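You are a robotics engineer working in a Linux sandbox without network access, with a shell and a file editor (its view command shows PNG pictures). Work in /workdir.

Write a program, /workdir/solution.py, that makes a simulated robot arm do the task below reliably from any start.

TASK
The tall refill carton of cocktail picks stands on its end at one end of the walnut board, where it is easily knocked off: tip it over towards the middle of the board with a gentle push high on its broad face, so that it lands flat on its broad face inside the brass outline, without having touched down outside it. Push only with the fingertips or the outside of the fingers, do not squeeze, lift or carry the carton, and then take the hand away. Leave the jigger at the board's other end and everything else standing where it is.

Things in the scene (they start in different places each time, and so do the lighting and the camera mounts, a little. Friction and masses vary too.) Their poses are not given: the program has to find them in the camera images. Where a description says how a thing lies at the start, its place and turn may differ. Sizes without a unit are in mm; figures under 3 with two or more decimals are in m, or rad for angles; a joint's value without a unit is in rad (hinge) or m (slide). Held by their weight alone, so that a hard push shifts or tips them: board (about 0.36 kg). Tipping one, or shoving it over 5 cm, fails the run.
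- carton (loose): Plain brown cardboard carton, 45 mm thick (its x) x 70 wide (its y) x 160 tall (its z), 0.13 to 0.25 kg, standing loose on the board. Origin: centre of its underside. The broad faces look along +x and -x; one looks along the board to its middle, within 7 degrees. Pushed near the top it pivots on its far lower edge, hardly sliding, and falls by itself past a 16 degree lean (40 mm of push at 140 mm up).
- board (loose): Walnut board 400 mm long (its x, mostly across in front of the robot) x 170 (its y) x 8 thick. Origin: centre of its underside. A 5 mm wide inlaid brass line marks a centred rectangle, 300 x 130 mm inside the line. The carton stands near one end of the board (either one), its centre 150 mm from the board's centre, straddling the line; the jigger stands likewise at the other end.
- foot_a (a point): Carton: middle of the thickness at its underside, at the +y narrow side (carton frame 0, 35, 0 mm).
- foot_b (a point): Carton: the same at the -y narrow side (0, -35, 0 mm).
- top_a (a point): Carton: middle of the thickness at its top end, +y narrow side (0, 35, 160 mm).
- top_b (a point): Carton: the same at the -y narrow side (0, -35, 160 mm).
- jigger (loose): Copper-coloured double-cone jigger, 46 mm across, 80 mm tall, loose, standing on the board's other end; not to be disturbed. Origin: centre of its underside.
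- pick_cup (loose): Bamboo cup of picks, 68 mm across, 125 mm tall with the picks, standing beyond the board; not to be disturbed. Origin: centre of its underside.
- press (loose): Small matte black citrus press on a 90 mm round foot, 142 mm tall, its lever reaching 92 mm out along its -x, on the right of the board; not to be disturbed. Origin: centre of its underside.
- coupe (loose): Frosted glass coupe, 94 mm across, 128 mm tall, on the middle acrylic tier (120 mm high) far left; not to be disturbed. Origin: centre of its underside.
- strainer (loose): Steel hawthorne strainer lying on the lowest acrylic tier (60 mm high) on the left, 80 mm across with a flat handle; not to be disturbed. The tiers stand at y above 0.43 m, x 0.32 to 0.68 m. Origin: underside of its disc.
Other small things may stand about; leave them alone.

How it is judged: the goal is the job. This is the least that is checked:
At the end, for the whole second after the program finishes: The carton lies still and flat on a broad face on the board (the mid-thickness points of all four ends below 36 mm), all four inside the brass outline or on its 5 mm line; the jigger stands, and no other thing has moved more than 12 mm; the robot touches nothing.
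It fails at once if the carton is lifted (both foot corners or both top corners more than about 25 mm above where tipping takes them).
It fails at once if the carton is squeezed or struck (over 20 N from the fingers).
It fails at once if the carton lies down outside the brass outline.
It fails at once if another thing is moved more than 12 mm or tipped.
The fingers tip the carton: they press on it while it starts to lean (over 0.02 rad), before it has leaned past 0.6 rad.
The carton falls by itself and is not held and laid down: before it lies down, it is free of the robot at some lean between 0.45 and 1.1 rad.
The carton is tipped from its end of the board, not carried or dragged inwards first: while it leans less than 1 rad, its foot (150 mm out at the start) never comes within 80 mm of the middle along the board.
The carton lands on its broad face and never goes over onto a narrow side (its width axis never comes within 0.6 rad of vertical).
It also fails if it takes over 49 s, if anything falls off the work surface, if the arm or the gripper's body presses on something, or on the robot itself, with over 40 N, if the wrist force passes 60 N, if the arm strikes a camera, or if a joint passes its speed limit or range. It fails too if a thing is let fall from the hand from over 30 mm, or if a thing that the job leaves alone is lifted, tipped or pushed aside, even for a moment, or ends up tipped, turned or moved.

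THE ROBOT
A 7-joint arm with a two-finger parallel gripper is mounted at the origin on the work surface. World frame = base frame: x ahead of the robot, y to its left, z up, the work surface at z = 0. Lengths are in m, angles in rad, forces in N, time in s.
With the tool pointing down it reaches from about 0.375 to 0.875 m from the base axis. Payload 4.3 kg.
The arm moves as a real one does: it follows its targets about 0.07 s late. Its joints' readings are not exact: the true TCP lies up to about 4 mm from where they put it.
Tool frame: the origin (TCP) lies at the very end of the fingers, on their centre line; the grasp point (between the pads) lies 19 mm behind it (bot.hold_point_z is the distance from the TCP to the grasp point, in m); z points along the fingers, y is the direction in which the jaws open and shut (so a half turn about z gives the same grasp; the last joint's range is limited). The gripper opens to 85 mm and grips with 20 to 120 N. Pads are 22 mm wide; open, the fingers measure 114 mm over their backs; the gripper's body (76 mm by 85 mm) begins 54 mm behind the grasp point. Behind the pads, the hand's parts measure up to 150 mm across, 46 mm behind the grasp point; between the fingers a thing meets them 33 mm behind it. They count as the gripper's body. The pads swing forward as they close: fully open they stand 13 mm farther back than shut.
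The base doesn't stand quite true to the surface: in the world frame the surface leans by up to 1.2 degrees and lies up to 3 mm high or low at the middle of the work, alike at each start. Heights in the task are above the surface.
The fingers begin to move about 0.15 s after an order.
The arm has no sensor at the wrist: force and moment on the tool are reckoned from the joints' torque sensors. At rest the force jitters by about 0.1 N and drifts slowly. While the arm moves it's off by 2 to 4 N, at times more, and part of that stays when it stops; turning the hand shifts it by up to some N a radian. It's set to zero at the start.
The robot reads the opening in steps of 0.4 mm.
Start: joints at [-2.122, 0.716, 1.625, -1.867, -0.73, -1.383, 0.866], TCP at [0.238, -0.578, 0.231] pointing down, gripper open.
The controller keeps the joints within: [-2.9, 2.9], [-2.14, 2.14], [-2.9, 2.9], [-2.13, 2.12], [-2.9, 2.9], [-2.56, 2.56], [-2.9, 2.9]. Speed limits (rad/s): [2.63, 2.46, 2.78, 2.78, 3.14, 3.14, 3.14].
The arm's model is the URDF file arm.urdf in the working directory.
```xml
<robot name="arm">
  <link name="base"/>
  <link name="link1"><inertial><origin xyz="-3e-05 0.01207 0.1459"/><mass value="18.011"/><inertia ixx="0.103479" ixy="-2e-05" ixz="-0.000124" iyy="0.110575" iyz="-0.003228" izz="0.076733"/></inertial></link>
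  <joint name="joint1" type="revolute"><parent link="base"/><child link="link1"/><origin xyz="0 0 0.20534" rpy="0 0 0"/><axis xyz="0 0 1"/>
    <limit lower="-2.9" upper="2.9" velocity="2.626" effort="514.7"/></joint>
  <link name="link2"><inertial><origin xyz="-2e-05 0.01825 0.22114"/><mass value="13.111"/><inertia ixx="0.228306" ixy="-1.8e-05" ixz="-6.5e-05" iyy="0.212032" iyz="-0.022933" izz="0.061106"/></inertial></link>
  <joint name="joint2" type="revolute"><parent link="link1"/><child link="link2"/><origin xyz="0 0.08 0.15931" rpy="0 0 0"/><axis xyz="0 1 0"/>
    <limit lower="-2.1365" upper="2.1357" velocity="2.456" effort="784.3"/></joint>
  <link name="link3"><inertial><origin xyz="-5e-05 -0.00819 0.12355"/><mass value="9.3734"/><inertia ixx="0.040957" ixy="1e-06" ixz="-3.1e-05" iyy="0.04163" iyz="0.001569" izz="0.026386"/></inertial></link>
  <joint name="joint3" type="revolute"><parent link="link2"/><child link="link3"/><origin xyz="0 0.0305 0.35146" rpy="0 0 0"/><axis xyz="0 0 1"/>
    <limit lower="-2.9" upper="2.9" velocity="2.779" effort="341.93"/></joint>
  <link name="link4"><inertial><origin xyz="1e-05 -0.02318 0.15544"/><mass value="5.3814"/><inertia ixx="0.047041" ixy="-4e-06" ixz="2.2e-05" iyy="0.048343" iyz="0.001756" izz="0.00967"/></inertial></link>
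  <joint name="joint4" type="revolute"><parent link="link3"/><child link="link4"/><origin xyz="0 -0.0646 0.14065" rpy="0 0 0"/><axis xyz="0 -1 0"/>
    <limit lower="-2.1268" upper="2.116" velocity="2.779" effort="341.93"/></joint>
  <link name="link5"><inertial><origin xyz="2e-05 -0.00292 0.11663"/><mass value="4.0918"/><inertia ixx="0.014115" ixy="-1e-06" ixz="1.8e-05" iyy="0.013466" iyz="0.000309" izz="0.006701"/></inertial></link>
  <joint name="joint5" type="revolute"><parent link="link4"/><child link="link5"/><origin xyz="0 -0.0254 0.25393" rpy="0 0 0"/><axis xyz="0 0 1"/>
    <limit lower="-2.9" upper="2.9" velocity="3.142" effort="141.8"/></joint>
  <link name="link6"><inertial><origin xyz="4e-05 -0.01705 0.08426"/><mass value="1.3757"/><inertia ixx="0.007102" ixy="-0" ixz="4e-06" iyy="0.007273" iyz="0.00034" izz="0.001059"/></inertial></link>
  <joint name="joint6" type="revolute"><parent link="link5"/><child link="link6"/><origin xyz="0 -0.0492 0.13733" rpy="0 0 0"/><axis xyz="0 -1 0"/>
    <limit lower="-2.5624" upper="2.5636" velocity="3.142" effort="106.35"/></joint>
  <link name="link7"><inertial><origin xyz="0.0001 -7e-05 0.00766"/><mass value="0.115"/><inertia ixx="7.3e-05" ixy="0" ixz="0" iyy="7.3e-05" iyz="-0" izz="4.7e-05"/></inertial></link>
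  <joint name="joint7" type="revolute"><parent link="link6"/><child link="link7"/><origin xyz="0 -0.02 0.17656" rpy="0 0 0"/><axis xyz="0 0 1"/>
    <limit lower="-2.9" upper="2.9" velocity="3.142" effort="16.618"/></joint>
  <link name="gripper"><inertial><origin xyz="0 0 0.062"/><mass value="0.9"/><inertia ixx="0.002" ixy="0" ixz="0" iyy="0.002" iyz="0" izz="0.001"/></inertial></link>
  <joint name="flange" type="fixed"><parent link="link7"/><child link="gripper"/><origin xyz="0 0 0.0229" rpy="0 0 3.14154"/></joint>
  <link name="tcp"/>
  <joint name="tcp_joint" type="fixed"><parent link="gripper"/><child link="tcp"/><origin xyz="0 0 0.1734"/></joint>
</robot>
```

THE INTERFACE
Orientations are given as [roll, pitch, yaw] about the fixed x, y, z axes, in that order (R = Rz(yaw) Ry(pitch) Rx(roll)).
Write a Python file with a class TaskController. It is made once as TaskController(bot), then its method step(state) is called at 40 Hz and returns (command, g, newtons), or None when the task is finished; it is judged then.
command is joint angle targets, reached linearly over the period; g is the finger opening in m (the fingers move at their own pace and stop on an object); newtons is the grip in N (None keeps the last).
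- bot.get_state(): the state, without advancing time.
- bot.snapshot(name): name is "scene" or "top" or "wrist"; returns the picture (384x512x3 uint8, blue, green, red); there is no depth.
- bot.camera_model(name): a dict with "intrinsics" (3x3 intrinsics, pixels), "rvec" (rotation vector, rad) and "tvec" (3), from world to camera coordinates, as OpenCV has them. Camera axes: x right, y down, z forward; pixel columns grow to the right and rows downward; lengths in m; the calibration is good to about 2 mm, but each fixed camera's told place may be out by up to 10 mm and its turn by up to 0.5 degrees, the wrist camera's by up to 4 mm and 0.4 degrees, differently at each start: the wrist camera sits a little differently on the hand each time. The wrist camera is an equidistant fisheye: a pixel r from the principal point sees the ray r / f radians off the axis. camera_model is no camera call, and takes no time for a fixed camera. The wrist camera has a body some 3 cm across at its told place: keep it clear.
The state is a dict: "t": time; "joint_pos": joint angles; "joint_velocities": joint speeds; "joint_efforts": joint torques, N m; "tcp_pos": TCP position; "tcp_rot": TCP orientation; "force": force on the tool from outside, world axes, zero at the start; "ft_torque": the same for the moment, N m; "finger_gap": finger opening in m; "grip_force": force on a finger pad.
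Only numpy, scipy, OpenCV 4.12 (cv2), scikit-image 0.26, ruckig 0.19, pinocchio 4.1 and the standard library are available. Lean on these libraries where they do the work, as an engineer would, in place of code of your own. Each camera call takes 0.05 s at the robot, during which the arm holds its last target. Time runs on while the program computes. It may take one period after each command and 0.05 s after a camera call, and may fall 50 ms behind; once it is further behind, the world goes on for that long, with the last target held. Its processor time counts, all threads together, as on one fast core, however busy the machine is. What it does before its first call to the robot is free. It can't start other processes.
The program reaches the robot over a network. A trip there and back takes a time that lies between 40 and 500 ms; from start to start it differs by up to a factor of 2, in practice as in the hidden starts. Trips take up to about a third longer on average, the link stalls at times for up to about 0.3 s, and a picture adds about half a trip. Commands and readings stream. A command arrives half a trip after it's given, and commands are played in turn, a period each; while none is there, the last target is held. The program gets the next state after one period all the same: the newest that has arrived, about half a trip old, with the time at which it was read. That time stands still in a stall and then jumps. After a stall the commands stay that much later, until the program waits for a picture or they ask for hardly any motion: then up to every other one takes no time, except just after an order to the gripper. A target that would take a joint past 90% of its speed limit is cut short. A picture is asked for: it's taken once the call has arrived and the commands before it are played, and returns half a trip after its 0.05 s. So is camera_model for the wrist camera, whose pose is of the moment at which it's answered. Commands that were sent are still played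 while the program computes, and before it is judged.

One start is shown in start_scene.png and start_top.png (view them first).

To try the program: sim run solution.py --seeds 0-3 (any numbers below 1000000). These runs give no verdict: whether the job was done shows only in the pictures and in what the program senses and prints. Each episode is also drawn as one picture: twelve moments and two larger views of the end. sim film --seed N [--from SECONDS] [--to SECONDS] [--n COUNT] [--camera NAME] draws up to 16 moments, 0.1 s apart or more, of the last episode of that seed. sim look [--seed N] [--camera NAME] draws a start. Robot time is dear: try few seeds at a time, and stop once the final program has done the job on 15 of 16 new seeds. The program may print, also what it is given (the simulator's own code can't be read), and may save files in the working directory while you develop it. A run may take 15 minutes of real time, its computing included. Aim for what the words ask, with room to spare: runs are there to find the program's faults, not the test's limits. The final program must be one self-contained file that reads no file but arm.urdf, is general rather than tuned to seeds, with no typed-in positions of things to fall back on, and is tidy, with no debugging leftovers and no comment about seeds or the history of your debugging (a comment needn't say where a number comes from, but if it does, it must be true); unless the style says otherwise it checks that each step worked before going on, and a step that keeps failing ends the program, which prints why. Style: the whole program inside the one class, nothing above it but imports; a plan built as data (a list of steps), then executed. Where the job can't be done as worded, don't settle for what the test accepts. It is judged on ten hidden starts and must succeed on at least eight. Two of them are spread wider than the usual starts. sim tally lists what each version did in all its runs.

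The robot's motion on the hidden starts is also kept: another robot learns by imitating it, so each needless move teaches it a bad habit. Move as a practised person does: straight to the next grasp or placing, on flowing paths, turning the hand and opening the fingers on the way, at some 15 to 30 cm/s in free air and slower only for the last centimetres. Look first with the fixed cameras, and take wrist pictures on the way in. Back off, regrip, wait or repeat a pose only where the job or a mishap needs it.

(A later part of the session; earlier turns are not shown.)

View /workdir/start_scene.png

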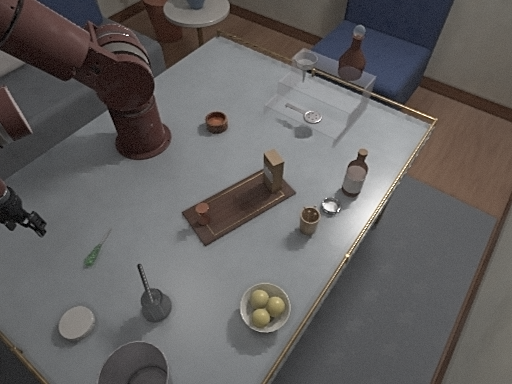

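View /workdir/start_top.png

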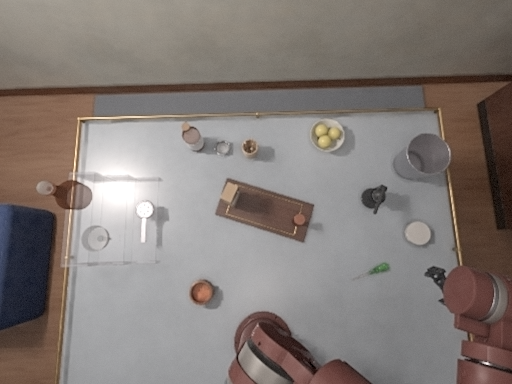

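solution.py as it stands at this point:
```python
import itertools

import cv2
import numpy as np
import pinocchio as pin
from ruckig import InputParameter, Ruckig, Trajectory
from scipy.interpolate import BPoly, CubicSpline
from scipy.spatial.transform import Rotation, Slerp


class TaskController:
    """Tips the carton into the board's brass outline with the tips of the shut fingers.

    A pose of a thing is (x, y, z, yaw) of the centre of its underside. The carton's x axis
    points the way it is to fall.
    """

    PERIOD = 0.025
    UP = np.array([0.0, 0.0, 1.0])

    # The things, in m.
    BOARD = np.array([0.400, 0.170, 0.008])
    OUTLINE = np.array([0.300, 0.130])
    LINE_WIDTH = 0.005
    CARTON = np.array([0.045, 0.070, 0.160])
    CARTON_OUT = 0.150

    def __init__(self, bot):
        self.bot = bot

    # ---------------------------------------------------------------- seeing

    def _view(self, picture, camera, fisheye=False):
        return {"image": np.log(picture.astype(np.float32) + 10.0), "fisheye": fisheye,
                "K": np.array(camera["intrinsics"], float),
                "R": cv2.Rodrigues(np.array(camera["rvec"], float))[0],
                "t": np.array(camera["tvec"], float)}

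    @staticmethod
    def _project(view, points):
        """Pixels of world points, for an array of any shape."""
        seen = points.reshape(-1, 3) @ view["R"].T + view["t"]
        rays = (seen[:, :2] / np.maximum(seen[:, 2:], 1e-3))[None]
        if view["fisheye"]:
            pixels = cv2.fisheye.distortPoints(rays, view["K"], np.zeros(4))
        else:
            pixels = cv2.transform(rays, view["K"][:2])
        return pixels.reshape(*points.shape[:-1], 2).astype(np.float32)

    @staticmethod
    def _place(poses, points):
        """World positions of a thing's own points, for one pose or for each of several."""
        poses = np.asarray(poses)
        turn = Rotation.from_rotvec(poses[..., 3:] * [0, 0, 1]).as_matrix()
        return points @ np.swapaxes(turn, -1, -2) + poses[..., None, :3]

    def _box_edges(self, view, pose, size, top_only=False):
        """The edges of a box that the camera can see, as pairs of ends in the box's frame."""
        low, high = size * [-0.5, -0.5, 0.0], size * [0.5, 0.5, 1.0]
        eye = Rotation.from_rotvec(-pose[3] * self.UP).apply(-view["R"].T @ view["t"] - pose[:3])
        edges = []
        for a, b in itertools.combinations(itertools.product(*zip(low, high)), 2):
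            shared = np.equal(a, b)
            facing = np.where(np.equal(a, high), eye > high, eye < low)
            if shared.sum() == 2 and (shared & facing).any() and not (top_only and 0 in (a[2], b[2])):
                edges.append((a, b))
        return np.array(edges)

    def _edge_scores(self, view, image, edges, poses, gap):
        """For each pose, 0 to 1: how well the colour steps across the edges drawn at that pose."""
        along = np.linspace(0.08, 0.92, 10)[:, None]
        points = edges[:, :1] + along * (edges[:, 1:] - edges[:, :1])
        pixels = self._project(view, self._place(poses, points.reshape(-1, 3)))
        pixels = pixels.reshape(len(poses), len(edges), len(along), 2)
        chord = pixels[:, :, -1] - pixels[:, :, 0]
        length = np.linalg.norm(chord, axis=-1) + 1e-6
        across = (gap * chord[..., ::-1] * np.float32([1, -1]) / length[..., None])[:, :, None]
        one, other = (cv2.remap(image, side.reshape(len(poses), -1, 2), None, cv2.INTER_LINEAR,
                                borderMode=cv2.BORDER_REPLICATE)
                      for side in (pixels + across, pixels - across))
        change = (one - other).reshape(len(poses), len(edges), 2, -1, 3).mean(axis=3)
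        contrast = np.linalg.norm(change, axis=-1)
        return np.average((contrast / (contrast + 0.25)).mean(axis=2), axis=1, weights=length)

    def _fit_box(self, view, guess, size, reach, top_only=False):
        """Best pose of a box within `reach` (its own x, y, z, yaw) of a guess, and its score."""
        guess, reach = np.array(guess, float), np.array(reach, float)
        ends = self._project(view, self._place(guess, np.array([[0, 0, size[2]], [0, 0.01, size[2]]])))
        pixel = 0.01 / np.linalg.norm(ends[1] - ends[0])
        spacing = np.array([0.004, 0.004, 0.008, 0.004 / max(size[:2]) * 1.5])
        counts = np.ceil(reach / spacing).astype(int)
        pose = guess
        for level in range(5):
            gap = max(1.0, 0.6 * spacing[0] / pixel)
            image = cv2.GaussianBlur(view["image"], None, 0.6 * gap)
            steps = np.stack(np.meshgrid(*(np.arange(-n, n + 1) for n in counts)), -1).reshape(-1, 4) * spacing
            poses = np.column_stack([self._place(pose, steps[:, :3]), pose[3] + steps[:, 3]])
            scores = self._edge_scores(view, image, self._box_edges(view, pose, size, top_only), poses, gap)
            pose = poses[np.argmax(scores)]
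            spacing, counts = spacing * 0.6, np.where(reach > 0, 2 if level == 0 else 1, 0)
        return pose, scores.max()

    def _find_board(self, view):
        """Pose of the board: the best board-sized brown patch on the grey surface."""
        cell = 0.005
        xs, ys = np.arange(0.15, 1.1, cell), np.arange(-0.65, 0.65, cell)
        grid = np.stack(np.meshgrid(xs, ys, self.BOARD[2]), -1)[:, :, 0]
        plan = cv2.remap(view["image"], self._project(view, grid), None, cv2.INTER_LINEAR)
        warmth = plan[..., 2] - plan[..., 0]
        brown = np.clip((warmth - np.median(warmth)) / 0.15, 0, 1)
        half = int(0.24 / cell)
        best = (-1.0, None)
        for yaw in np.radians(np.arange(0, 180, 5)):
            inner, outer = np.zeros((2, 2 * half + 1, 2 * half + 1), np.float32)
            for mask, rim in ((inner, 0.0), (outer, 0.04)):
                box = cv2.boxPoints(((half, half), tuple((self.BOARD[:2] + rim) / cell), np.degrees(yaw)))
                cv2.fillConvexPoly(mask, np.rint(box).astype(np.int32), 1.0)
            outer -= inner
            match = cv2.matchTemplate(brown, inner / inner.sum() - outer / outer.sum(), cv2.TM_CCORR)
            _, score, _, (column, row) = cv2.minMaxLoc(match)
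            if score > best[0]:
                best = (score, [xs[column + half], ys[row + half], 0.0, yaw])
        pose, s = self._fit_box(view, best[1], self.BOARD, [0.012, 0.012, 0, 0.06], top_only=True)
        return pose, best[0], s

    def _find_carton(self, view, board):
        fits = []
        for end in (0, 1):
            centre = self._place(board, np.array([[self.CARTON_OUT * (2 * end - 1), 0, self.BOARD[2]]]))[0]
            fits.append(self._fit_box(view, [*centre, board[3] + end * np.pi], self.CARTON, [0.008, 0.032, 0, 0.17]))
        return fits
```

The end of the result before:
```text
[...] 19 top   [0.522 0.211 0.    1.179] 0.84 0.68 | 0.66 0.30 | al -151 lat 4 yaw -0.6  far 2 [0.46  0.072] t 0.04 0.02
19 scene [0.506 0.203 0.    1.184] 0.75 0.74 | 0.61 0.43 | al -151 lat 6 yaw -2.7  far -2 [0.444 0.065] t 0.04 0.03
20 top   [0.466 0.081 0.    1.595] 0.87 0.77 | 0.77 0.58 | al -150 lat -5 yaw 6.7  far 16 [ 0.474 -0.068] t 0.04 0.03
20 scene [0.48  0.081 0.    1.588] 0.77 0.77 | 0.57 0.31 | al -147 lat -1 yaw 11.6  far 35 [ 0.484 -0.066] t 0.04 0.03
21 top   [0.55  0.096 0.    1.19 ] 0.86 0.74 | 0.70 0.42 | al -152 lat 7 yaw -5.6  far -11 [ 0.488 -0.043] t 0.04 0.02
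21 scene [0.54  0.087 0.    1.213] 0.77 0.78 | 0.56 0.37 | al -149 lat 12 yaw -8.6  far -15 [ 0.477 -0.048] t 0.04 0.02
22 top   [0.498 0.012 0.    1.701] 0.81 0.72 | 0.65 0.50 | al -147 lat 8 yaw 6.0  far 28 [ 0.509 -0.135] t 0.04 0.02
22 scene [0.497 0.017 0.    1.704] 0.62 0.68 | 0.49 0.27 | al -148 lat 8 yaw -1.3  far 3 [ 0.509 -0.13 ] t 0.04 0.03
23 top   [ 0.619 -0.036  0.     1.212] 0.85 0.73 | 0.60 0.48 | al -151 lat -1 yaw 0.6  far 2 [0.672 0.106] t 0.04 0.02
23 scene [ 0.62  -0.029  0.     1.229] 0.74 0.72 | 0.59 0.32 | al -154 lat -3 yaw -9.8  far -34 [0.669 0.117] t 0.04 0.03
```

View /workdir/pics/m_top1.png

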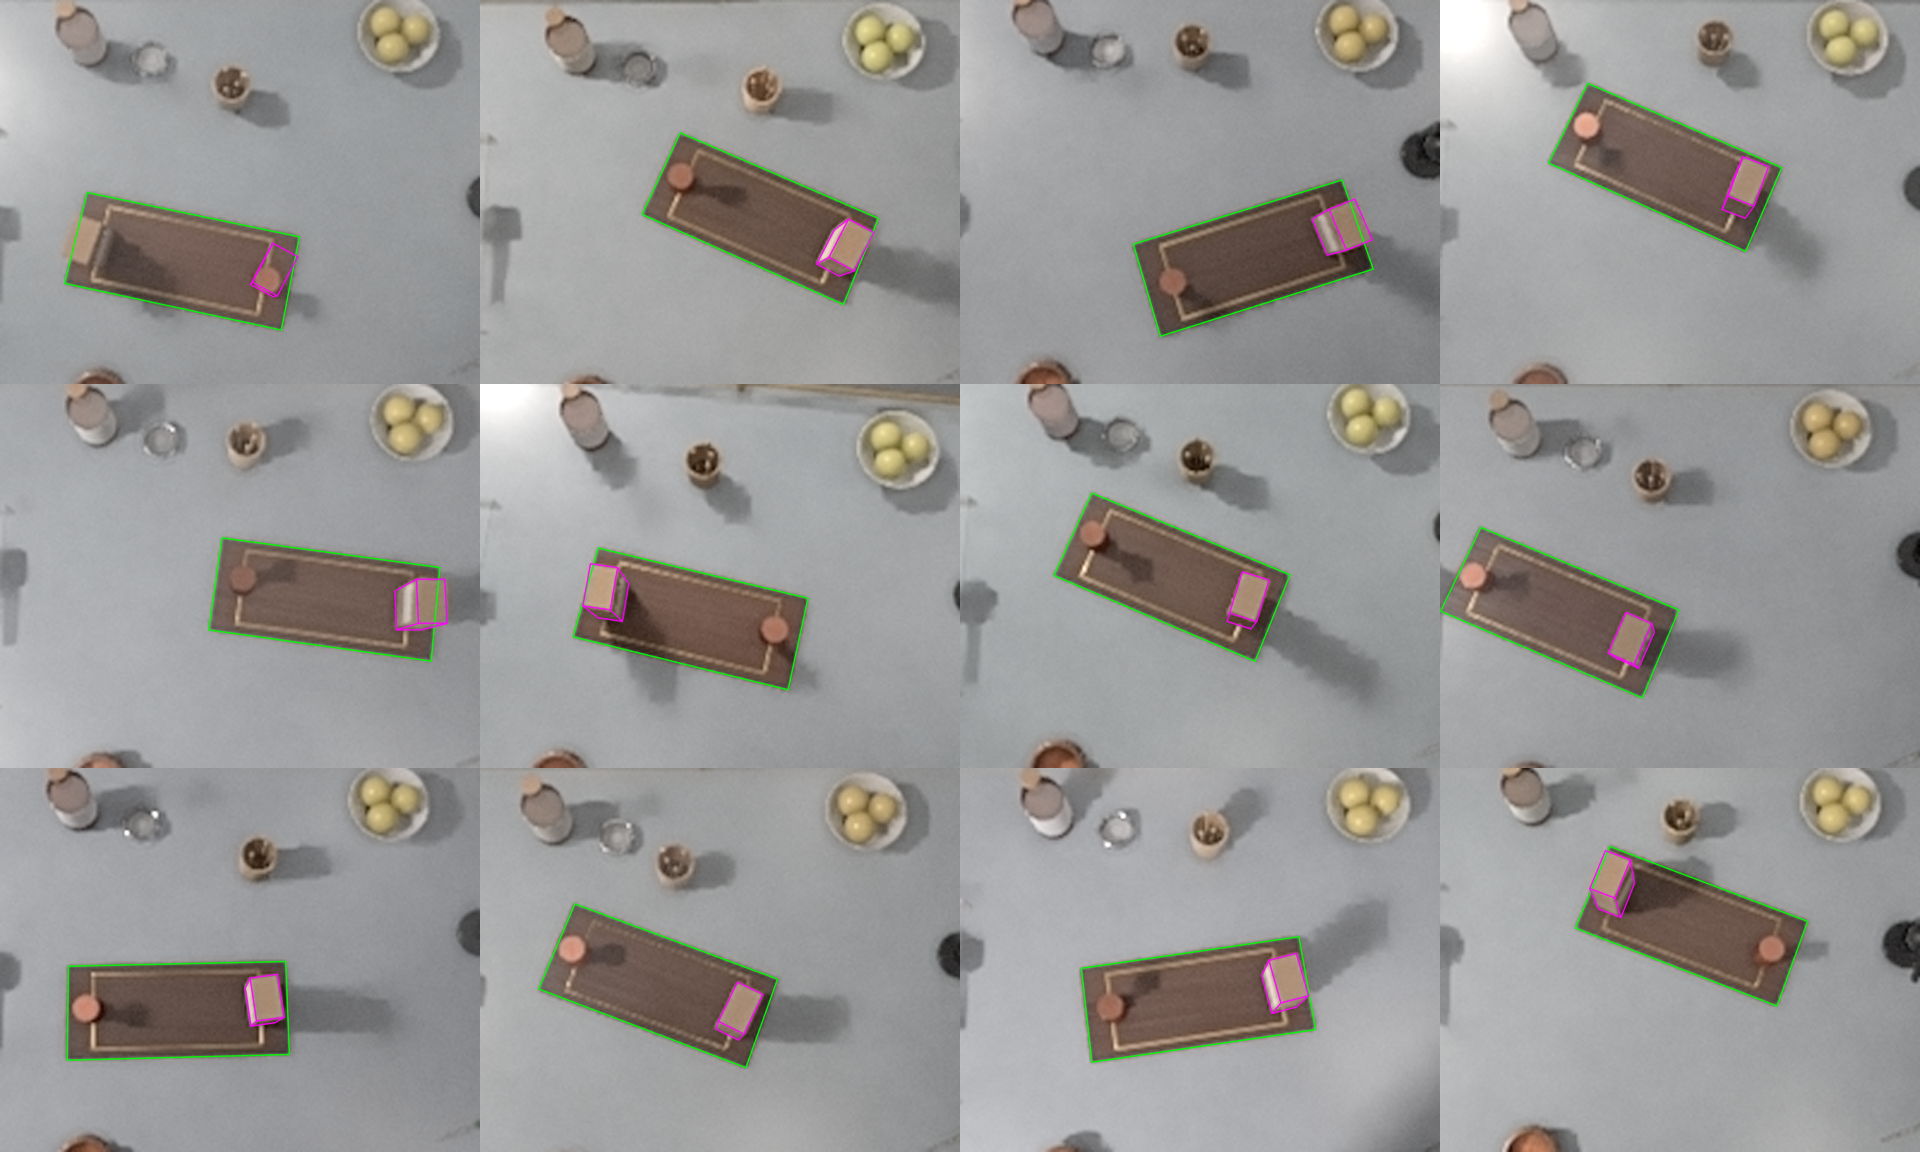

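```bash
cd /workdir; cat > solution.py <<'E'
import itertools

import cv2
import numpy as np
import pinocchio as pin
from ruckig import InputParameter, Ruckig, Trajectory
from scipy.integrate import cumulative_trapezoid
from scipy.interpolate import BPoly
from scipy.spatial.transform import Rotation, Slerp


class TaskController:
    """Tips the carton into the board's brass outline with the tips of the shut fingers.

    The pose of a thing is (x, y, z, yaw) of the centre of its underside. The carton's x axis is
    taken to point the way it is to fall. Lengths are in m, angles in rad.
    """

    class Failure(Exception):
        """A step did not work."""

    PERIOD = 0.025
    UP = np.array([0.0, 0.0, 1.0])

    # The things.
    BOARD = np.array([0.400, 0.170, 0.008])
    OUTLINE = np.array([0.310, 0.140])      # over the outside of the brass line
    STANDING = np.array([0.045, 0.070, 0.160])
    LYING = STANDING[::-1]
    CARTON_OUT = 0.150                      # from the board's centre to the standing carton's

    # The hand.
    PUSH_HEIGHT = 0.138                     # of the fingertips, up the carton's face
    FINGER_SLOPE = 0.25                     # tangent of the tilt that makes the fingertips lead
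    WRIST_TO_TCP = 0.373
    WRIST_RADIUS = 0.48                     # a wrist nearer the base axis folds the elbow too far
    GRIP = 20.0
    BUMP_FORCE = 15.0
    ACCELERATION, JERK = 0.6, 3.0

    # What counts as seen, on a scale of 0 to 1.
    BOARD_MATCH = 0.45
    EDGE_MATCH = 0.40

    TRIES = 3

    def __init__(self, bot):
        self.bot = bot
        self.model = pin.buildModelFromUrdf("arm.urdf")
        self.data = self.model.createData()
        self.tcp = self.model.getFrameId("tcp")
        self.state = bot.get_state()
        self.target = np.array(self.state["joint_pos"], float)
        self.speed = 0.0
        self.wrist_camera = self.mount = self.board = self.carton = None
        self.commands = self._execute(self._build_plan())

    def step(self, state):
        self.state = state
        target = next(self.commands, None)
        return None if target is None else (target, 0.0, self.GRIP)

    # ---------------------------------------------------------------- the plan

    def _build_plan(self):
        """The steps. A path is a Bezier curve's control points, each (ahead, above) the spot to be
        pushed. A step that fails is followed by the one named in "retry", if it has one."""
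        return [
            {"name": "survey", "do": self._survey, "retry": "survey"},
            {"name": "reach", "do": self._move,
             "with": {"path": [(-0.045, 0.070)], "speed": 0.28}},
            {"name": "sight", "do": self._sight, "retry": "sight"},
            {"name": "lower", "do": self._move,
             "with": {"path": [(-0.048, 0.020), (-0.046, 0.0), (-0.024, 0.0)],
                      "speed": 0.15, "end_speed": 0.06}},
            {"name": "push", "do": self._move,
             "with": {"path": [(0.0, 0.0), (0.020, 0.006), (0.050, 0.006)], "speed": 0.06}},
            {"name": "withdraw", "do": self._move,
             "with": {"path": [(0.020, 0.035), (-0.010, 0.120)], "speed": 0.20}},
            {"name": "check fall", "do": self._check_fall, "retry": "reach"},
        ]

    def _execute(self, plan):
        """Runs the steps, yielding the joint targets of those that move."""
        names = [step["name"] for step in plan]
        failures = dict.fromkeys(names, 0)
        index = 0
        while index < len(plan):
            step = plan[index]
            try:
                yield from step["do"](**step.get("with", {})) or ()
                index += 1
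            except self.Failure as failure:
                failures[step["name"]] += 1
                print(f"Step '{step['name']}' failed: {failure}.")
                if "retry" not in step or failures[step["name"]] == self.TRIES:
                    print("Giving up.")
                    return
                index = names.index(step["retry"])
        print("Done.")

    # ---------------------------------------------------------------- the steps

    def _survey(self):
        """Finds the board, and the carton at one of its ends, with the fixed cameras."""
        self.wrist_camera = self.bot.camera_model("wrist")
        self.mount = self._extrinsics(self.wrist_camera) * self._tcp_pose(self.target)
        sightings = []
        for name in ("top", "scene"):
            camera = self.bot.camera_model(name)
            view = self._view(self.bot.snapshot(name), camera, self._extrinsics(camera), fisheye=False)
            board = self._find_board(view)
            if board is not None:
                sightings.append((board, [self._fit_carton_at_end(view, board, end) for end in (0, 1)]))
        if not sightings:
            raise self.Failure("the board is not to be seen")
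        scores = np.mean([[score for _, score in ends] for _, ends in sightings], axis=0)
        if scores.max() < self.EDGE_MATCH:
            raise self.Failure("no carton stands at either end of the board")
        self.board = np.mean([board for board, _ in sightings], axis=0)
        self.carton = np.mean([ends[scores.argmax()][0] for _, ends in sightings], axis=0)

    def _sight(self):
        """Measures the carton's pose from close by, with the wrist camera."""
        view = self._wrist_view()
        carton, score = self._fit_box(view, self.carton, self.STANDING, (0.024, 0.024, 0.004, 0.08))
        if score < self.EDGE_MATCH:
            raise self.Failure("the carton is not where the fixed cameras put it")
        self.carton = carton

    def _move(self, path, speed, end_speed=0.0):
        """Takes the fingertips along a path, and stops if the hand runs into something."""
        face = -self.STANDING[0] / 2
        points = self._place(self.carton, np.array([(face + ahead, 0.0, self.PUSH_HEIGHT + above)
                                                    for ahead, above in path]))
        targets = self._trajectory(points, speed, end_speed)
        force = np.array(self.state["force"])
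        for self.target in targets:
            yield self.target
            if np.linalg.norm(self.state["force"] - force) > self.BUMP_FORCE:
                raise self.Failure("the hand ran into something")
        self.speed = end_speed

    def _check_fall(self):
        view = self._wrist_view()

    # ---------------------------------------------------------------- moving

    def _tcp_pose(self, joints):
        pin.framesForwardKinematics(self.model, self.data, joints)
        return self.data.oMf[self.tcp].copy()

    def _hand_rotation(self, tip):
        """The hand's turn for pushing at `tip`: a finger's back to the carton, the camera on the side
        away from the base, and the wrist leant outwards where the tip is near the base."""
        ahead = np.array([np.cos(self.carton[3]), np.sin(self.carton[3]), 0.0])
        fingers = self.FINGER_SLOPE * ahead - self.UP
        wrist = (tip - self.WRIST_TO_TCP * fingers / np.linalg.norm(fingers)) * [1, 1, 0]
        radius = np.linalg.norm(wrist)
        fingers -= wrist / radius * max(0.0, self.WRIST_RADIUS - radius) / self.WRIST_TO_TCP
        fingers /= np.linalg.norm(fingers)
        side = np.cross(ahead, fingers)
        side *= np.sign(side[0]) / np.linalg.norm(side)
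        return np.column_stack([side, np.cross(fingers, side), fingers])

    def _trajectory(self, points, speed, end_speed):
        """Joint targets, one a period, along the Bezier curve from the present target over `points`."""
        start = self._tcp_pose(self.target)
        points = np.vstack([start.translation, points])
        if len(points) == 2:
            points = np.insert(points, 1, self._round_the_base(*points), axis=0)
        curve = BPoly(points[:, None], [0, 1])
        knots = np.linspace(0, 1, 200)
        arc = cumulative_trapezoid(np.linalg.norm(curve(knots, 1), axis=1), knots, initial=0)
        travelled = self._timing(arc[-1], speed, end_speed)
        ends = Rotation.from_matrix([start.rotation, self._hand_rotation(points[-1])])
        rotations = Slerp([0, 1], ends)(np.clip(travelled / arc[-1], 0, 1)).as_matrix()
        targets = [self.target]
        for rotation, position in zip(rotations, curve(np.interp(travelled, arc, knots))):
            targets.append(self._solve(pin.SE3(rotation, position), targets[-1]))
        if (np.abs(np.diff(targets, axis=0)) > 0.7 * self.model.velocityLimit * self.PERIOD).any():
            raise self.Failure("the path needs too much of a joint's speed")
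        return targets[1:]

    def _round_the_base(self, start, end):
        """Middle control point of a line, bowed outwards if the line would pass too near the base."""
        middle = (start + end) / 2
        radius = np.linalg.norm(middle[:2])
        middle[:2] *= 1 + 2 * max(0.0, self.WRIST_RADIUS - radius) / radius
        return middle

    def _timing(self, length, speed, end_speed):
        """Distance along a path at the end of each period, on a jerk-limited profile."""
        ask = InputParameter(1)
        ask.current_position, ask.current_velocity = [0.0], [self.speed]
        ask.target_position, ask.target_velocity = [length], [end_speed]
        ask.max_velocity, ask.max_acceleration, ask.max_jerk = [speed], [self.ACCELERATION], [self.JERK]
        profile = Trajectory(1)
        Ruckig(1).calculate(ask, profile)
        times = np.linspace(0, profile.duration, int(np.ceil(profile.duration / self.PERIOD)) + 1)
        return np.array([profile.at_time(time)[0][0] for time in times[1:]])

    def _solve(self, goal, joints):
        """The joint angles nearest to `joints` that put the TCP at `goal`."""
        for _ in range(20):
            error = pin.log6(self._tcp_pose(joints).actInv(goal)).vector
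            if np.linalg.norm(error) < 1e-5:
                if (np.abs(joints) < self.model.upperPositionLimit - 0.04).all():
                    return joints
                break
            jacobian = pin.computeFrameJacobian(self.model, self.data, joints, self.tcp)
            joints = joints + np.linalg.lstsq(jacobian, error, rcond=1e-3)[0]
        raise self.Failure("the path is out of the arm's reach")

    # ---------------------------------------------------------------- seeing

    @staticmethod
    def _extrinsics(camera):
        return pin.SE3(cv2.Rodrigues(np.array(camera["rvec"], float))[0], np.array(camera["tvec"], float))

    @staticmethod
    def _view(picture, camera, from_world, fisheye):
        """A picture with its geometry. In logarithms, a step in colour is alike in light and shade."""
        return {"image": np.log(picture.astype(np.float32) + 10.0), "from_world": from_world,
                "intrinsics": np.array(camera["intrinsics"], float), "fisheye": fisheye}

    def _wrist_view(self):
        """A wrist picture, placed by the joint readings, which must show that the arm has arrived."""
        picture = self.bot.snapshot("wrist")
        hand = self._tcp_pose(np.array(self.bot.get_state()["joint_pos"], float))
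        if np.linalg.norm(hand.translation - self._tcp_pose(self.target).translation) > 0.005:
            raise self.Failure("the arm has not reached its target")
        return self._view(picture, self.wrist_camera, self.mount * hand.inverse(), fisheye=True)

    @staticmethod
    def _project(view, points):
        """Pixels of world points, for an array of any shape."""
        seen = points.reshape(-1, 3) @ view["from_world"].rotation.T + view["from_world"].translation
        rays = (seen[:, :2] / np.maximum(seen[:, 2:], 1e-3))[None]
        if view["fisheye"]:
            pixels = cv2.fisheye.distortPoints(rays, view["intrinsics"], np.zeros(4))
        else:
            pixels = cv2.transform(rays, view["intrinsics"][:2])
        return pixels.reshape(*points.shape[:-1], 2).astype(np.float32)

    def _place(self, poses, points):
        """World positions of a thing's own points, for one pose or for each of several."""
        turns = Rotation.from_rotvec(poses[..., 3:] * self.UP).as_matrix()
        return points @ np.swapaxes(turns, -1, -2) + poses[..., None, :3]

    def _unplace(self, pose, points):
        """World points in a thing's own frame."""
        return Rotation.from_rotvec(-pose[3] * self.UP).apply(points - pose[:3])

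    def _find_board(self, view):
        """Pose of the best board-sized brown patch on the grey surface, or None if there is none."""
        cell, half = 0.005, 48
        xs, ys = np.arange(0.05, 1.1, cell), np.arange(-0.65, 0.7, cell)
        grid = np.stack(np.meshgrid(xs, ys, self.BOARD[2]), axis=-1)[:, :, 0]
        plan = cv2.remap(view["image"], self._project(view, grid), None, cv2.INTER_LINEAR)
        warmth = plan[..., 2] - plan[..., 0]
        brown = np.clip((warmth - np.median(warmth)) / 0.15, 0, 1)
        matches = []
        for degrees in range(0, 180, 5):
            inner, outer = np.zeros((2, 2 * half + 1, 2 * half + 1), np.float32)
            for mask, size in ((inner, self.BOARD[:2]), (outer, self.BOARD[:2] + 0.04)):
                corners = cv2.boxPoints(((half, half), tuple(size / cell), degrees))
                cv2.fillConvexPoly(mask, np.rint(corners).astype(np.int32), 1.0)
            rim = outer - inner
            match = cv2.matchTemplate(brown, inner / inner.sum() - rim / rim.sum(), cv2.TM_CCORR)
            _, score, _, (column, row) = cv2.minMaxLoc(match)
            matches.append((score, xs[column + half], ys[row + half], 0.0, np.radians(degrees)))
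        score, *pose = max(matches)
        if score < self.BOARD_MATCH:
            return None
        return self._fit_box(view, np.array(pose), self.BOARD, (0.012, 0.012, 0.0, 0.06))[0]

    def _fit_carton_at_end(self, view, board, end):
        """Best fit of a standing carton at the board's -x end (0) or +x end (1)."""
        foot = self._place(board, np.array([[self.CARTON_OUT * (2 * end - 1), 0.0, self.BOARD[2]]]))[0]
        return self._fit_box(view, np.append(foot, board[3] + end * np.pi), self.STANDING,
                             (0.008, 0.024, 0.0, 0.15))

    def _fit_box(self, view, pose, size, reach):
        """Pose of a box within about `reach` (its own x, y, z, yaw) of a guess, and how well it fits.
        A grid of poses is searched, and then ever finer grids around the best one."""
        marks = self._project(view, self._place(pose, np.array([[0, 0, size[2]], [0, 0.01, size[2]]])))
        pixel = 0.01 / np.linalg.norm(marks[1] - marks[0])
        spacing = np.array([0.004, 0.004, 0.004, 0.006 / max(size[:2])])
        counts = np.ceil(reach / spacing).astype(int)
        for _ in range(5):
            gap = max(1.0, 0.6 * spacing[0] / pixel)
            image = cv2.GaussianBlur(view["image"], None, 0.6 * gap)
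            steps = spacing * list(itertools.product(*(range(-n, n + 1) for n in counts)))
            poses = np.column_stack([self._place(pose, steps[:, :3]), pose[3] + steps[:, 3]])
            scores = self._edge_scores(view, image, self._visible_edges(view, pose, size), poses, gap)
            pose = poses[scores.argmax()]
            spacing, counts = 0.6 * spacing, np.minimum(counts, 1)
        return pose, scores.max()

    def _visible_edges(self, view, pose, size):
        """The edges of a box that the camera can see, as pairs of ends in the box's frame."""
        low, high = size * [-0.5, -0.5, 0.0], size * [0.5, 0.5, 1.0]
        eye = self._unplace(pose, view["from_world"].inverse().translation)
        edges = []
        for one, other in itertools.combinations(itertools.product(*zip(low, high)), 2):
            on_face = np.equal(one, other)
            facing = np.where(np.equal(one, high), eye > high, eye < low)
            if on_face.sum() == 2 and (on_face & facing).any():
                edges.append((one, other))
        return np.array(edges)

    def _edge_scores(self, view, image, edges, poses, gap):
        """For each pose, from 0 to 1: how clearly the colour steps across the edges drawn there,
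        between `gap` pixels to one side and to the other."""
        along = np.linspace(0.08, 0.92, 10)[:, None]
        points = edges[:, :1] + along * (edges[:, 1:] - edges[:, :1])
        pixels = self._project(view, self._place(poses, points.reshape(-1, 3)))
        pixels = pixels.reshape(len(poses), len(edges), len(along), 2)
        chords = pixels[:, :, -1] - pixels[:, :, 0]
        lengths = np.linalg.norm(chords, axis=-1) + 1e-6
        across = (chords[..., ::-1] * np.float32([gap, -gap]) / lengths[..., None])[:, :, None]
        one, other = (cv2.remap(image, side.reshape(len(poses), -1, 2), None, cv2.INTER_LINEAR,
                                borderMode=cv2.BORDER_REPLICATE)
                      for side in (pixels + across, pixels - across))
        halves = (one - other).reshape(len(poses), len(edges), 2, -1, 3).mean(axis=3)
        contrast = np.linalg.norm(halves, axis=-1)
        return np.average((contrast / (contrast + 0.25)).mean(axis=2), axis=1, weights=lengths)
E
cat > dev/kin.py <<'E'
import sys;sys.path.insert(0,'.')
import numpy as np,itertools,time
from solution import TaskController as T
q0=np.array([-2.122, 0.716, 1.625, -1.867, -0.73, -1.383, 0.866])
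class B:
    def get_state(s): return {'joint_pos':q0,'force':np.zeros(3)}
bad=0;n=0;lo=q0.copy();hi=q0.copy();vm=np.zeros(7);ts=[];zmin=9
for x,y,a,e in itertools.product([.38,.43,.53,.64,.70],[-.22,-.14,0,.1,.21,.28],[-35,-25,0,25,35],[0,1]):
    c=T(B());yaw=np.radians(90+a)+e*np.pi
    c.carton=np.array([x-.15*np.cos(yaw),y-.15*np.sin(yaw),.008,yaw]);n+=1
    Q=[q0]
    try:
        for s in c._build_plan():
            if 'with' in s: Q+=list(s['do'](**s['with']))
        Q=np.array(Q);lo=np.minimum(lo,Q.min(0));hi=np.maximum(hi,Q.max(0));vm=np.maximum(vm,abs(np.diff(Q,axis=0)).max(0)*40);ts.append(len(Q)/40)
    except T.Failure as f: bad+=1;print(x,y,a,e,np.round(c.carton[:2],2),s['name'],f)
print(bad,n,lo.round(2),hi.round(2),vm.round(2),min(ts),max(ts))
E
python dev/kin.py
```

```text
0.38 -0.22 -35 0 [ 0.29 -0.34] reach the path is out of the arm's reach
0.38 -0.22 -35 1 [ 0.47 -0.1 ] reach the path is out of the arm's reach
0.38 -0.22 -25 0 [ 0.32 -0.36] reach the path is out of the arm's reach
0.38 -0.22 -25 1 [ 0.44 -0.08] reach the path is out of the arm's reach
0.38 -0.22 0 0 [ 0.38 -0.37] push the path is out of the arm's reach
0.38 -0.22 0 1 [ 0.38 -0.07] reach the path is out of the arm's reach
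0.38 -0.22 25 1 [ 0.32 -0.08] reach the path is out of the arm's reach
0.38 -0.22 35 1 [ 0.29 -0.1 ] reach the path is out of the arm's reach
0.38 -0.14 -35 0 [ 0.29 -0.26] reach the path is out of the arm's reach
0.38 -0.14 -35 1 [ 0.47 -0.02] reach the path is out of the arm's reach
0.38 -0.14 -25 0 [ 0.32 -0.28] reach the path is out of the arm's reach
0.38 -0.14 -25 1 [ 0.44 -0.  ] reach the path is out of the arm's reach
0.38 -0.14 0 0 [ 0.38 -0.29] lower the path is out of the arm's reach
0.38 -0.14 0 1 [0.38 0.01] reach the path is out of the arm's reach
0.38 -0.14 25 0 [ 0.44 -0.28] push the path is out of the arm's reach
0.38 -0.14 25 1 [ 0.32 -0.  ] reach the path is out of the arm's reach
0.38 -0.14 35 1 [ 0.29 -0.02] reach the path is out of the arm's reach
0.38 0 -35 0 [ 0.29 -0.12] reach the path is out of the arm's reach
0.38 0 -35 1 [0.47 0.12] reach the path is out of the arm's reach
0.38 0 -25 0 [ 0.32 -0.14] reach the path is out of the arm's reach
0.38 0 -25 1 [0.44 0.14] reach the path is out of the arm's reach
0.38 0 0 0 [ 0.38 -0.15] reach the path is out of the arm's reach
0.38 0 0 1 [0.38 0.15] reach the path is out of the arm's reach
0.38 0 25 0 [ 0.44 -0.14] lower the path is out of the arm's reach
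0.38 0 25 1 [0.32 0.14] reach the path is out of the arm's reach
0.38 0 35 0 [ 0.47 -0.12] push the path is out of the arm's reach
0.38 0 35 1 [0.29 0.12] reach the path is out of the arm's reach
0.38 0.1 -35 0 [ 0.29 -0.02] reach the path is out of the arm's reach
0.38 0.1 -35 1 [0.47 0.22] reach the path is out of the arm's reach
0.38 0.1 -25 0 [ 0.32 -0.04] reach the path is out of the arm's reach
0.38 0.1 -25 1 [0.44 0.24] reach the path is out of the arm's reach
0.38 0.1 0 0 [ 0.38 -0.05] reach the path is out of the arm's reach
0.38 0.1 0 1 [0.38 0.25] reach the path is out of the arm's reach
0.38 0.1 25 0 [ 0.44 -0.04] reach the path is out of the arm's reach
0.38 0.1 25 1 [0.32 0.24] reach the path is out of the arm's reach
0.38 0.1 35 0 [ 0.47 -0.02] reach the path is out of the arm's reach
0.38 0.1 35 1 [0.29 0.22] reach the path is out of the arm's reach
0.38 0.21 -35 0 [0.29 0.09] reach the path is out of the arm's reach
0.38 0.21 -35 1 [0.47 0.33] reach the path is out of the arm's reach
0.38 0.21 -25 0 [0.32 0.07] reach the path is out of the arm's reach
0.38 0.21 -25 1 [0.44 0.35] reach the path is out of the arm's reach
0.38 0.21 0 0 [0.38 0.06] reach the path is out of the arm's reach
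0.38 0.21 0 1 [0.38 0.36] reach the path is out of the arm's reach
0.38 0.21 25 0 [0.44 0.07] reach the path is out of the arm's reach
0.38 0.21 25 1 [0.32 0.35] reach the path is out of the arm's reach
0.38 0.21 35 0 [0.47 0.09] reach the path is out of the arm's reach
0.38 0.21 35 1 [0.29 0.33] reach the path is out of the arm's reach
0.38 0.28 -35 0 [0.29 0.16] reach the path is out of the arm's reach
0.38 0.28 -35 1 [0.47 0.4 ] reach the path is out of the arm's reach
0.38 0.28 -25 0 [0.32 0.14] reach the path is out of the arm's reach
0.38 0.28 -25 1 [0.44 0.42] reach the path is out of the arm's reach
0.38 0.28 0 0 [0.38 0.13] reach the path is out of the arm's reach
0.38 0.28 0 1 [0.38 0.43] reach the path is out of the arm's reach
0.38 0.28 25 0 [0.44 0.14] reach the path is out of the arm's reach
0.38 0.28 25 1 [0.32 0.42] reach the path is out of the arm's reach
0.38 0.28 35 0 [0.47 0.16] reach the path is out of the arm's reach
0.38 0.28 35 1 [0.29 0.4 ] reach the path is out of the arm's reach
0.43 -0.22 -35 0 [ 0.34 -0.34] reach the path is out of the arm's reach
0.43 -0.22 -35 1 [ 0.52 -0.1 ] reach the path is out of the arm's reach
0.43 -0.22 -25 0 [ 0.37 -0.36] lower the path is out of the arm's reach
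0.43 -0.22 -25 1 [ 0.49 -0.08] reach the path is out of the arm's reach
0.43 -0.22 0 1 [ 0.43 -0.07] reach the path is out of the arm's reach
0.43 -0.22 25 1 [ 0.37 -0.08] reach the path is out of the arm's reach
0.43 -0.22 35 1 [ 0.34 -0.1 ] reach the path is out of the arm's reach
0.43 -0.14 -35 0 [ 0.34 -0.26] reach the path is out of the arm's reach
0.43 -0.14 -35 1 [ 0.52 -0.02] reach the path is out of the arm's reach
0.43 -0.14 -25 0 [ 0.37 -0.28] reach the path is out of the arm's reach
0.43 -0.14 -25 1 [ 0.49 -0.  ] reach the path is out of the arm's reach
0.43 -0.14 0 0 [ 0.43 -0.29] push the path is out of the arm's reach
0.43 -0.14 0 1 [0.43 0.01] reach the path is out of the arm's reach
0.43 -0.14 25 1 [ 0.37 -0.  ] reach the path is out of the arm's reach
0.43 -0.14 35 1 [ 0.34 -0.02] reach the path is out of the arm's reach
0.43 0 -35 0 [ 0.34 -0.12] reach the path is out of the arm's reach
0.43 0 -35 1 [0.52 0.12] reach the path is out of the arm's reach
0.43 0 -25 0 [ 0.37 -0.14] reach the path is out of the arm's reach
0.43 0 -25 1 [0.49 0.14] reach the path is out of the arm's reach
0.43 0 0 0 [ 0.43 -0.15] reach the path is out of the arm's reach
0.43 0 0 1 [0.43 0.15] reach the path is out of the arm's reach
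0.43 0 25 0 [ 0.49 -0.14] push the path is out of the arm's reach
0.43 0 25 1 [0.37 0.14] reach the path is out of the arm's reach
0.43 0 35 0 [ 0.52 -0.12] push the path is out of the arm's reach
0.43 0 35 1 [0.34 0.12] reach the path is out of the arm's reach
0.43 0.1 -35 0 [ 0.34 -0.02] reach the path is out of the arm's reach
0.43 0.1 -35 1 [0.52 0.22] reach the path is out of the arm's reach
0.43 0.1 -25 0 [ 0.37 -0.04] reach the path is out of the arm's reach
0.43 0.1 -25 1 [0.49 0.24] reach the path is out of the arm's reach
0.43 0.1 0 0 [ 0.43 -0.05] reach the path is out of the arm's reach
0.43 0.1 0 1 [0.43 0.25] reach the path is out of the arm's reach
0.43 0.1 25 0 [ 0.49 -0.04] reach the path is out of the arm's reach
0.43 0.1 25 1 [0.37 0.24] reach the path is out of the arm's reach
0.43 0.1 35 0 [ 0.52 -0.02] reach the path is out of the arm's reach
0.43 0.1 35 1 [0.34 0.22] reach the path is out of the arm's reach
0.43 0.21 -35 0 [0.34 0.09] reach the path is out of the arm's reach
0.43 0.21 -35 1 [0.52 0.33] reach the path is out of the arm's reach
0.43 0.21 -25 0 [0.37 0.07] reach the path is out of the arm's reach
0.43 0.21 -25 1 [0.49 0.35] reach the path is out of the arm's reach
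0.43 0.21 0 0 [0.43 0.06] reach the path is out of the arm's reach
0.43 0.21 0 1 [0.43 0.36] reach the path is out of the arm's reach
0.43 0.21 25 0 [0.49 0.07] reach the path is out of the arm's reach
0.43 0.21 25 1 [0.37 0.35] reach the path is out of the arm's reach
0.43 0.21 35 0 [0.52 0.09] reach the path is out of the arm's reach
0.43 0.21 35 1 [0.34 0.33] reach the path is out of the arm's reach
0.43 0.28 -35 0 [0.34 0.16] reach the path is out of the arm's reach
0.43 0.28 -35 1 [0.52 0.4 ] reach the path is out of the arm's reach
0.43 0.28 -25 0 [0.37 0.14] reach the path is out of the arm's reach
0.43 0.28 -25 1 [0.49 0.42] reach the path is out of the arm's reach
0.43 0.28 0 0 [0.43 0.13] reach the path is out of the arm's reach
0.43 0.28 0 1 [0.43 0.43] reach the path is out of the arm's reach
0.43 0.28 25 0 [0.49 0.14] reach the path is out of the arm's reach
0.43 0.28 25 1 [0.37 0.42] reach the path is out of the arm's reach
0.43 0.28 35 0 [0.52 0.16] reach the path is out of the arm's reach
0.43 0.28 35 1 [0.34 0.4 ] reach the path is out of the arm's reach
0.53 -0.22 -35 0 [ 0.44 -0.34] lower the path is out of the arm's reach
0.53 -0.22 -35 1 [ 0.62 -0.1 ] reach the path is out of the arm's reach
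0.53 -0.22 -25 1 [ 0.59 -0.08] reach the path is out of the arm's reach
0.53 -0.22 0 1 [ 0.53 -0.07] reach the path is out of the arm's reach
0.53 -0.22 25 1 [ 0.47 -0.08] reach the path is out of the arm's reach
0.53 -0.22 35 1 [ 0.44 -0.1 ] reach the path is out of the arm's reach
0.53 -0.14 -35 0 [ 0.44 -0.26] reach the path is out of the arm's reach
0.53 -0.14 -35 1 [ 0.62 -0.02] reach the path is out of the arm's reach
0.53 -0.14 -25 0 [ 0.47 -0.28] lower the path is out of the arm's reach
0.53 -0.14 -25 1 [ 0.59 -0.  ] reach the path is out of the arm's reach
0.53 -0.14 0 1 [0.53 0.01] reach the path is out of the arm's reach
0.53 -0.14 25 1 [ 0.47 -0.  ] reach the path is out of the arm's reach
0.53 -0.14 35 1 [ 0.44 -0.02] reach the path is out of the arm's reach
0.53 0 -35 0 [ 0.44 -0.12] reach the path is out of the arm's reach
0.53 0 -35 1 [0.62 0.12] reach the path is out of the arm's reach
0.53 0 -25 0 [ 0.47 -0.14] reach the path is out of the arm's reach
0.53 0 -25 1 [0.59 0.14] reach the path is out of the arm's reach
0.53 0 0 0 [ 0.53 -0.15] push the path is out of the arm's reach
0.53 0 0 1 [0.53 0.15] reach the path is out of the arm's reach
0.53 0 25 1 [0.47 0.14] reach the path is out of the arm's reach
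0.53 0 35 1 [0.44 0.12] reach the path is out of the arm's reach
0.53 0.1 -35 0 [ 0.44 -0.02] reach the path is out of the arm's reach
0.53 0.1 -35 1 [0.62 0.22] reach the path is out of the arm's reach
0.53 0.1 -25 0 [ 0.47 -0.04] reach the path is out of the arm's reach
0.53 0.1 -25 1 [0.59 0.24] reach the path is out of the arm's reach
0.53 0.1 0 0 [ 0.53 -0.05] reach the path is out of the arm's reach
0.53 0.1 0 1 [0.53 0.25] reach the path is out of the arm's reach
0.53 0.1 25 1 [0.47 0.24] reach the path is out of the arm's reach
0.53 0.1 35 1 [0.44 0.22] reach the path is out of the arm's reach
0.53 0.21 -35 0 [0.44 0.09] reach the path is out of the arm's reach
0.53 0.21 -35 1 [0.62 0.33] reach the path is out of the arm's reach
0.53 0.21 -25 0 [0.47 0.07] reach the path is out of the arm's reach
0.53 0.21 -25 1 [0.59 0.35] reach the path is out of the arm's reach
0.53 0.21 0 0 [0.53 0.06] reach the path is out of the arm's reach
0.53 0.21 0 1 [0.53 0.36] reach the path is out of the arm's reach
0.53 0.21 25 0 [0.59 0.07] reach the path is out of the arm's reach
0.53 0.21 25 1 [0.47 0.35] reach the path is out of the arm's reach
0.53 0.21 35 0 [0.62 0.09] reach the path is out of the arm's reach
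0.53 0.21 35 1 [0.44 0.33] reach the path is out of the arm's reach
0.53 0.28 -35 0 [0.44 0.16] reach the path is out of the arm's reach
0.53 0.28 -35 1 [0.62 0.4 ] reach the path is out of the arm's reach
0.53 0.28 -25 0 [0.47 0.14] reach the path is out of the arm's reach
0.53 0.28 -25 1 [0.59 0.42] reach the path is out of the arm's reach
0.53 0.28 0 0 [0.53 0.13] reach the path is out of the arm's reach
0.53 0.28 0 1 [0.53 0.43] reach the path is out of the arm's reach
0.53 0.28 25 0 [0.59 0.14] reach the path is out of the arm's reach
0.53 0.28 25 1 [0.47 0.42] reach the path is out of the arm's reach
0.53 0.28 35 0 [0.62 0.16] reach the path is out of the arm's reach
0.53 0.28 35 1 [0.44 0.4 ] reach the path is out of the arm's reach
0.64 -0.22 0 1 [ 0.64 -0.07] reach the path is out of the arm's reach
0.64 -0.22 25 0 [ 0.7  -0.36] reach the path is out of the arm's reach
0.64 -0.22 25 1 [ 0.58 -0.08] reach the path is out of the arm's reach
0.64 -0.22 35 0 [ 0.73 -0.34] reach the path is out of the arm's reach
0.64 -0.22 35 1 [ 0.55 -0.1 ] reach the path is out of the arm's reach
0.64 -0.14 -25 1 [ 0.7 -0. ] reach the path is out of the arm's reach
0.64 -0.14 0 1 [0.64 0.01] reach the path is out of the arm's reach
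0.64 -0.14 25 1 [ 0.58 -0.  ] reach the path is out of the arm's reach
0.64 -0.14 35 0 [ 0.73 -0.26] reach the path is out of the arm's reach
0.64 -0.14 35 1 [ 0.55 -0.02] reach the path is out of the arm's reach
0.64 0 -35 0 [ 0.55 -0.12] reach the path is out of the arm's reach
0.64 0 -35 1 [0.73 0.12] reach the path is out of the arm's reach
0.64 0 -25 0 [ 0.58 -0.14] reach the path is out of the arm's reach
0.64 0 -25 1 [0.7  0.14] reach the path is out of the arm's reach
0.64 0 0 1 [0.64 0.15] reach the path is out of the arm's reach
0.64 0 25 1 [0.58 0.14] reach the path is out of the arm's reach
0.64 0 35 1 [0.55 0.12] reach the path is out of the arm's reach
0.64 0.1 -35 0 [ 0.55 -0.02] reach the path is out of the arm's reach
0.64 0.1 -35 1 [0.73 0.22] reach the path is out of the arm's reach
0.64 0.1 -25 0 [ 0.58 -0.04] reach the path is out of the arm's reach
0.64 0.1 -25 1 [0.7  0.24] reach the path is out of the arm's reach
0.64 0.1 0 1 [0.64 0.25] reach the path is out of the arm's reach
0.64 0.1 25 1 [0.58 0.24] reach the path is out of the arm's reach
0.64 0.1 35 1 [0.55 0.22] reach the path is out of the arm's reach
0.64 0.21 -35 0 [0.55 0.09] reach the path is out of the arm's reach
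0.64 0.21 -35 1 [0.73 0.33] reach the path is out of the arm's reach
0.64 0.21 -25 0 [0.58 0.07] reach the path is out of the arm's reach
0.64 0.21 -25 1 [0.7  0.35] reach the path is out of the arm's reach
0.64 0.21 0 0 [0.64 0.06] reach the path is out of the arm's reach
0.64 0.21 0 1 [0.64 0.36] reach the path is out of the arm's reach
0.64 0.21 25 1 [0.58 0.35] reach the path is out of the arm's reach
0.64 0.21 35 1 [0.55 0.33] reach the path is out of the arm's reach
0.64 0.28 -35 0 [0.55 0.16] reach the path is out of the arm's reach
0.64 0.28 -35 1 [0.73 0.4 ] reach the path is out of the arm's reach
0.64 0.28 -25 0 [0.58 0.14] reach the path is out of the arm's reach
0.64 0.28 -25 1 [0.7  0.42] reach the path is out of the arm's reach
0.64 0.28 0 0 [0.64 0.13] reach the path is out of the arm's reach
0.64 0.28 0 1 [0.64 0.43] reach the path is out of the arm's reach
0.64 0.28 25 1 [0.58 0.42] reach the path is out of the arm's reach
0.64 0.28 35 1 [0.55 0.4 ] reach the path is out of the arm's reach
0.7 -0.22 0 1 [ 0.7  -0.07] reach the path is out of the arm's reach
0.7 -0.22 25 0 [ 0.76 -0.36] reach the path is out of the arm's reach
0.7 -0.22 25 1 [ 0.64 -0.08] reach the path is out of the arm's reach
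0.7 -0.22 35 0 [ 0.79 -0.34] reach the path is out of the arm's reach
0.7 -0.22 35 1 [ 0.61 -0.1 ] reach the path is out of the arm's reach
0.7 -0.14 -35 1 [ 0.79 -0.02] reach the path is out of the arm's reach
0.7 -0.14 0 1 [0.7  0.01] reach the path is out of the arm's reach
0.7 -0.14 25 0 [ 0.76 -0.28] reach the path is out of the arm's reach
0.7 -0.14 25 1 [ 0.64 -0.  ] reach the path is out of the arm's reach
0.7 -0.14 35 0 [ 0.79 -0.26] reach the path is out of the arm's reach
0.7 -0.14 35 1 [ 0.61 -0.02] reach the path is out of the arm's reach
0.7 0 -35 0 [ 0.61 -0.12] reach the path is out of the arm's reach
0.7 0 -35 1 [0.79 0.12] reach the path is out of the arm's reach
0.7 0 -25 1 [0.76 0.14] reach the path is out of the arm's reach
0.7 0 0 1 [0.7  0.15] reach the path is out of the arm's reach
0.7 0 25 1 [0.64 0.14] reach the path is out of the arm's reach
0.7 0 35 0 [ 0.79 -0.12] reach the path is out of the arm's reach
0.7 0 35 1 [0.61 0.12] reach the path is out of the arm's reach
0.7 0.1 -35 0 [ 0.61 -0.02] reach the path is out of the arm's reach
0.7 0.1 -35 1 [0.79 0.22] reach the path is out of the arm's reach
0.7 0.1 -25 0 [ 0.64 -0.04] reach the path is out of the arm's reach
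0.7 0.1 -25 1 [0.76 0.24] reach the path is out of the arm's reach
0.7 0.1 0 1 [0.7  0.25] reach the path is out of the arm's reach
0.7 0.1 25 1 [0.64 0.24] reach the path is out of the arm's reach
0.7 0.1 35 0 [ 0.79 -0.02] reach the path is out of the arm's reach
0.7 0.1 35 1 [0.61 0.22] reach the path is out of the arm's reach
0.7 0.21 -35 0 [0.61 0.09] reach the path is out of the arm's reach
0.7 0.21 -35 1 [0.79 0.33] reach the path is out of the arm's reach
0.7 0.21 -25 0 [0.64 0.07] reach the path is out of the arm's reach
0.7 0.21 -25 1 [0.76 0.35] reach the path is out of the arm's reach
0.7 0.21 0 1 [0.7  0.36] reach the path is out of the arm's reach
0.7 0.21 25 1 [0.64 0.35] reach the path is out of the arm's reach
0.7 0.21 35 1 [0.61 0.33] reach the path is out of the arm's reach
0.7 0.28 -35 0 [0.61 0.16] reach the path is out of the arm's reach
0.7 0.28 -35 1 [0.79 0.4 ] reach the path is out of the arm's reach
0.7 0.28 -25 0 [0.64 0.14] reach the path is out of the arm's reach
0.7 0.28 -25 1 [0.76 0.42] reach the path is out of the arm's reach
0.7 0.28 0 0 [0.7  0.13] reach the path is out of the arm's reach
0.7 0.28 0 1 [0.7  0.43] reach the path is out of the arm's reach
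0.7 0.28 25 1 [0.64 0.42] reach the path is out of the arm's reach
0.7 0.28 35 1 [0.61 0.4 ] reach the path is out of the arm's reach
242 300 [-2.12  0.58  1.35 -2.07 -1.38 -2.05 -0.62] [-0.23  1.25  1.93 -0.53 -0.58 -1.13  1.46] [0.83 0.38 0.3  1.33 0.59 0.46 1.14] 5.05 7.4
```

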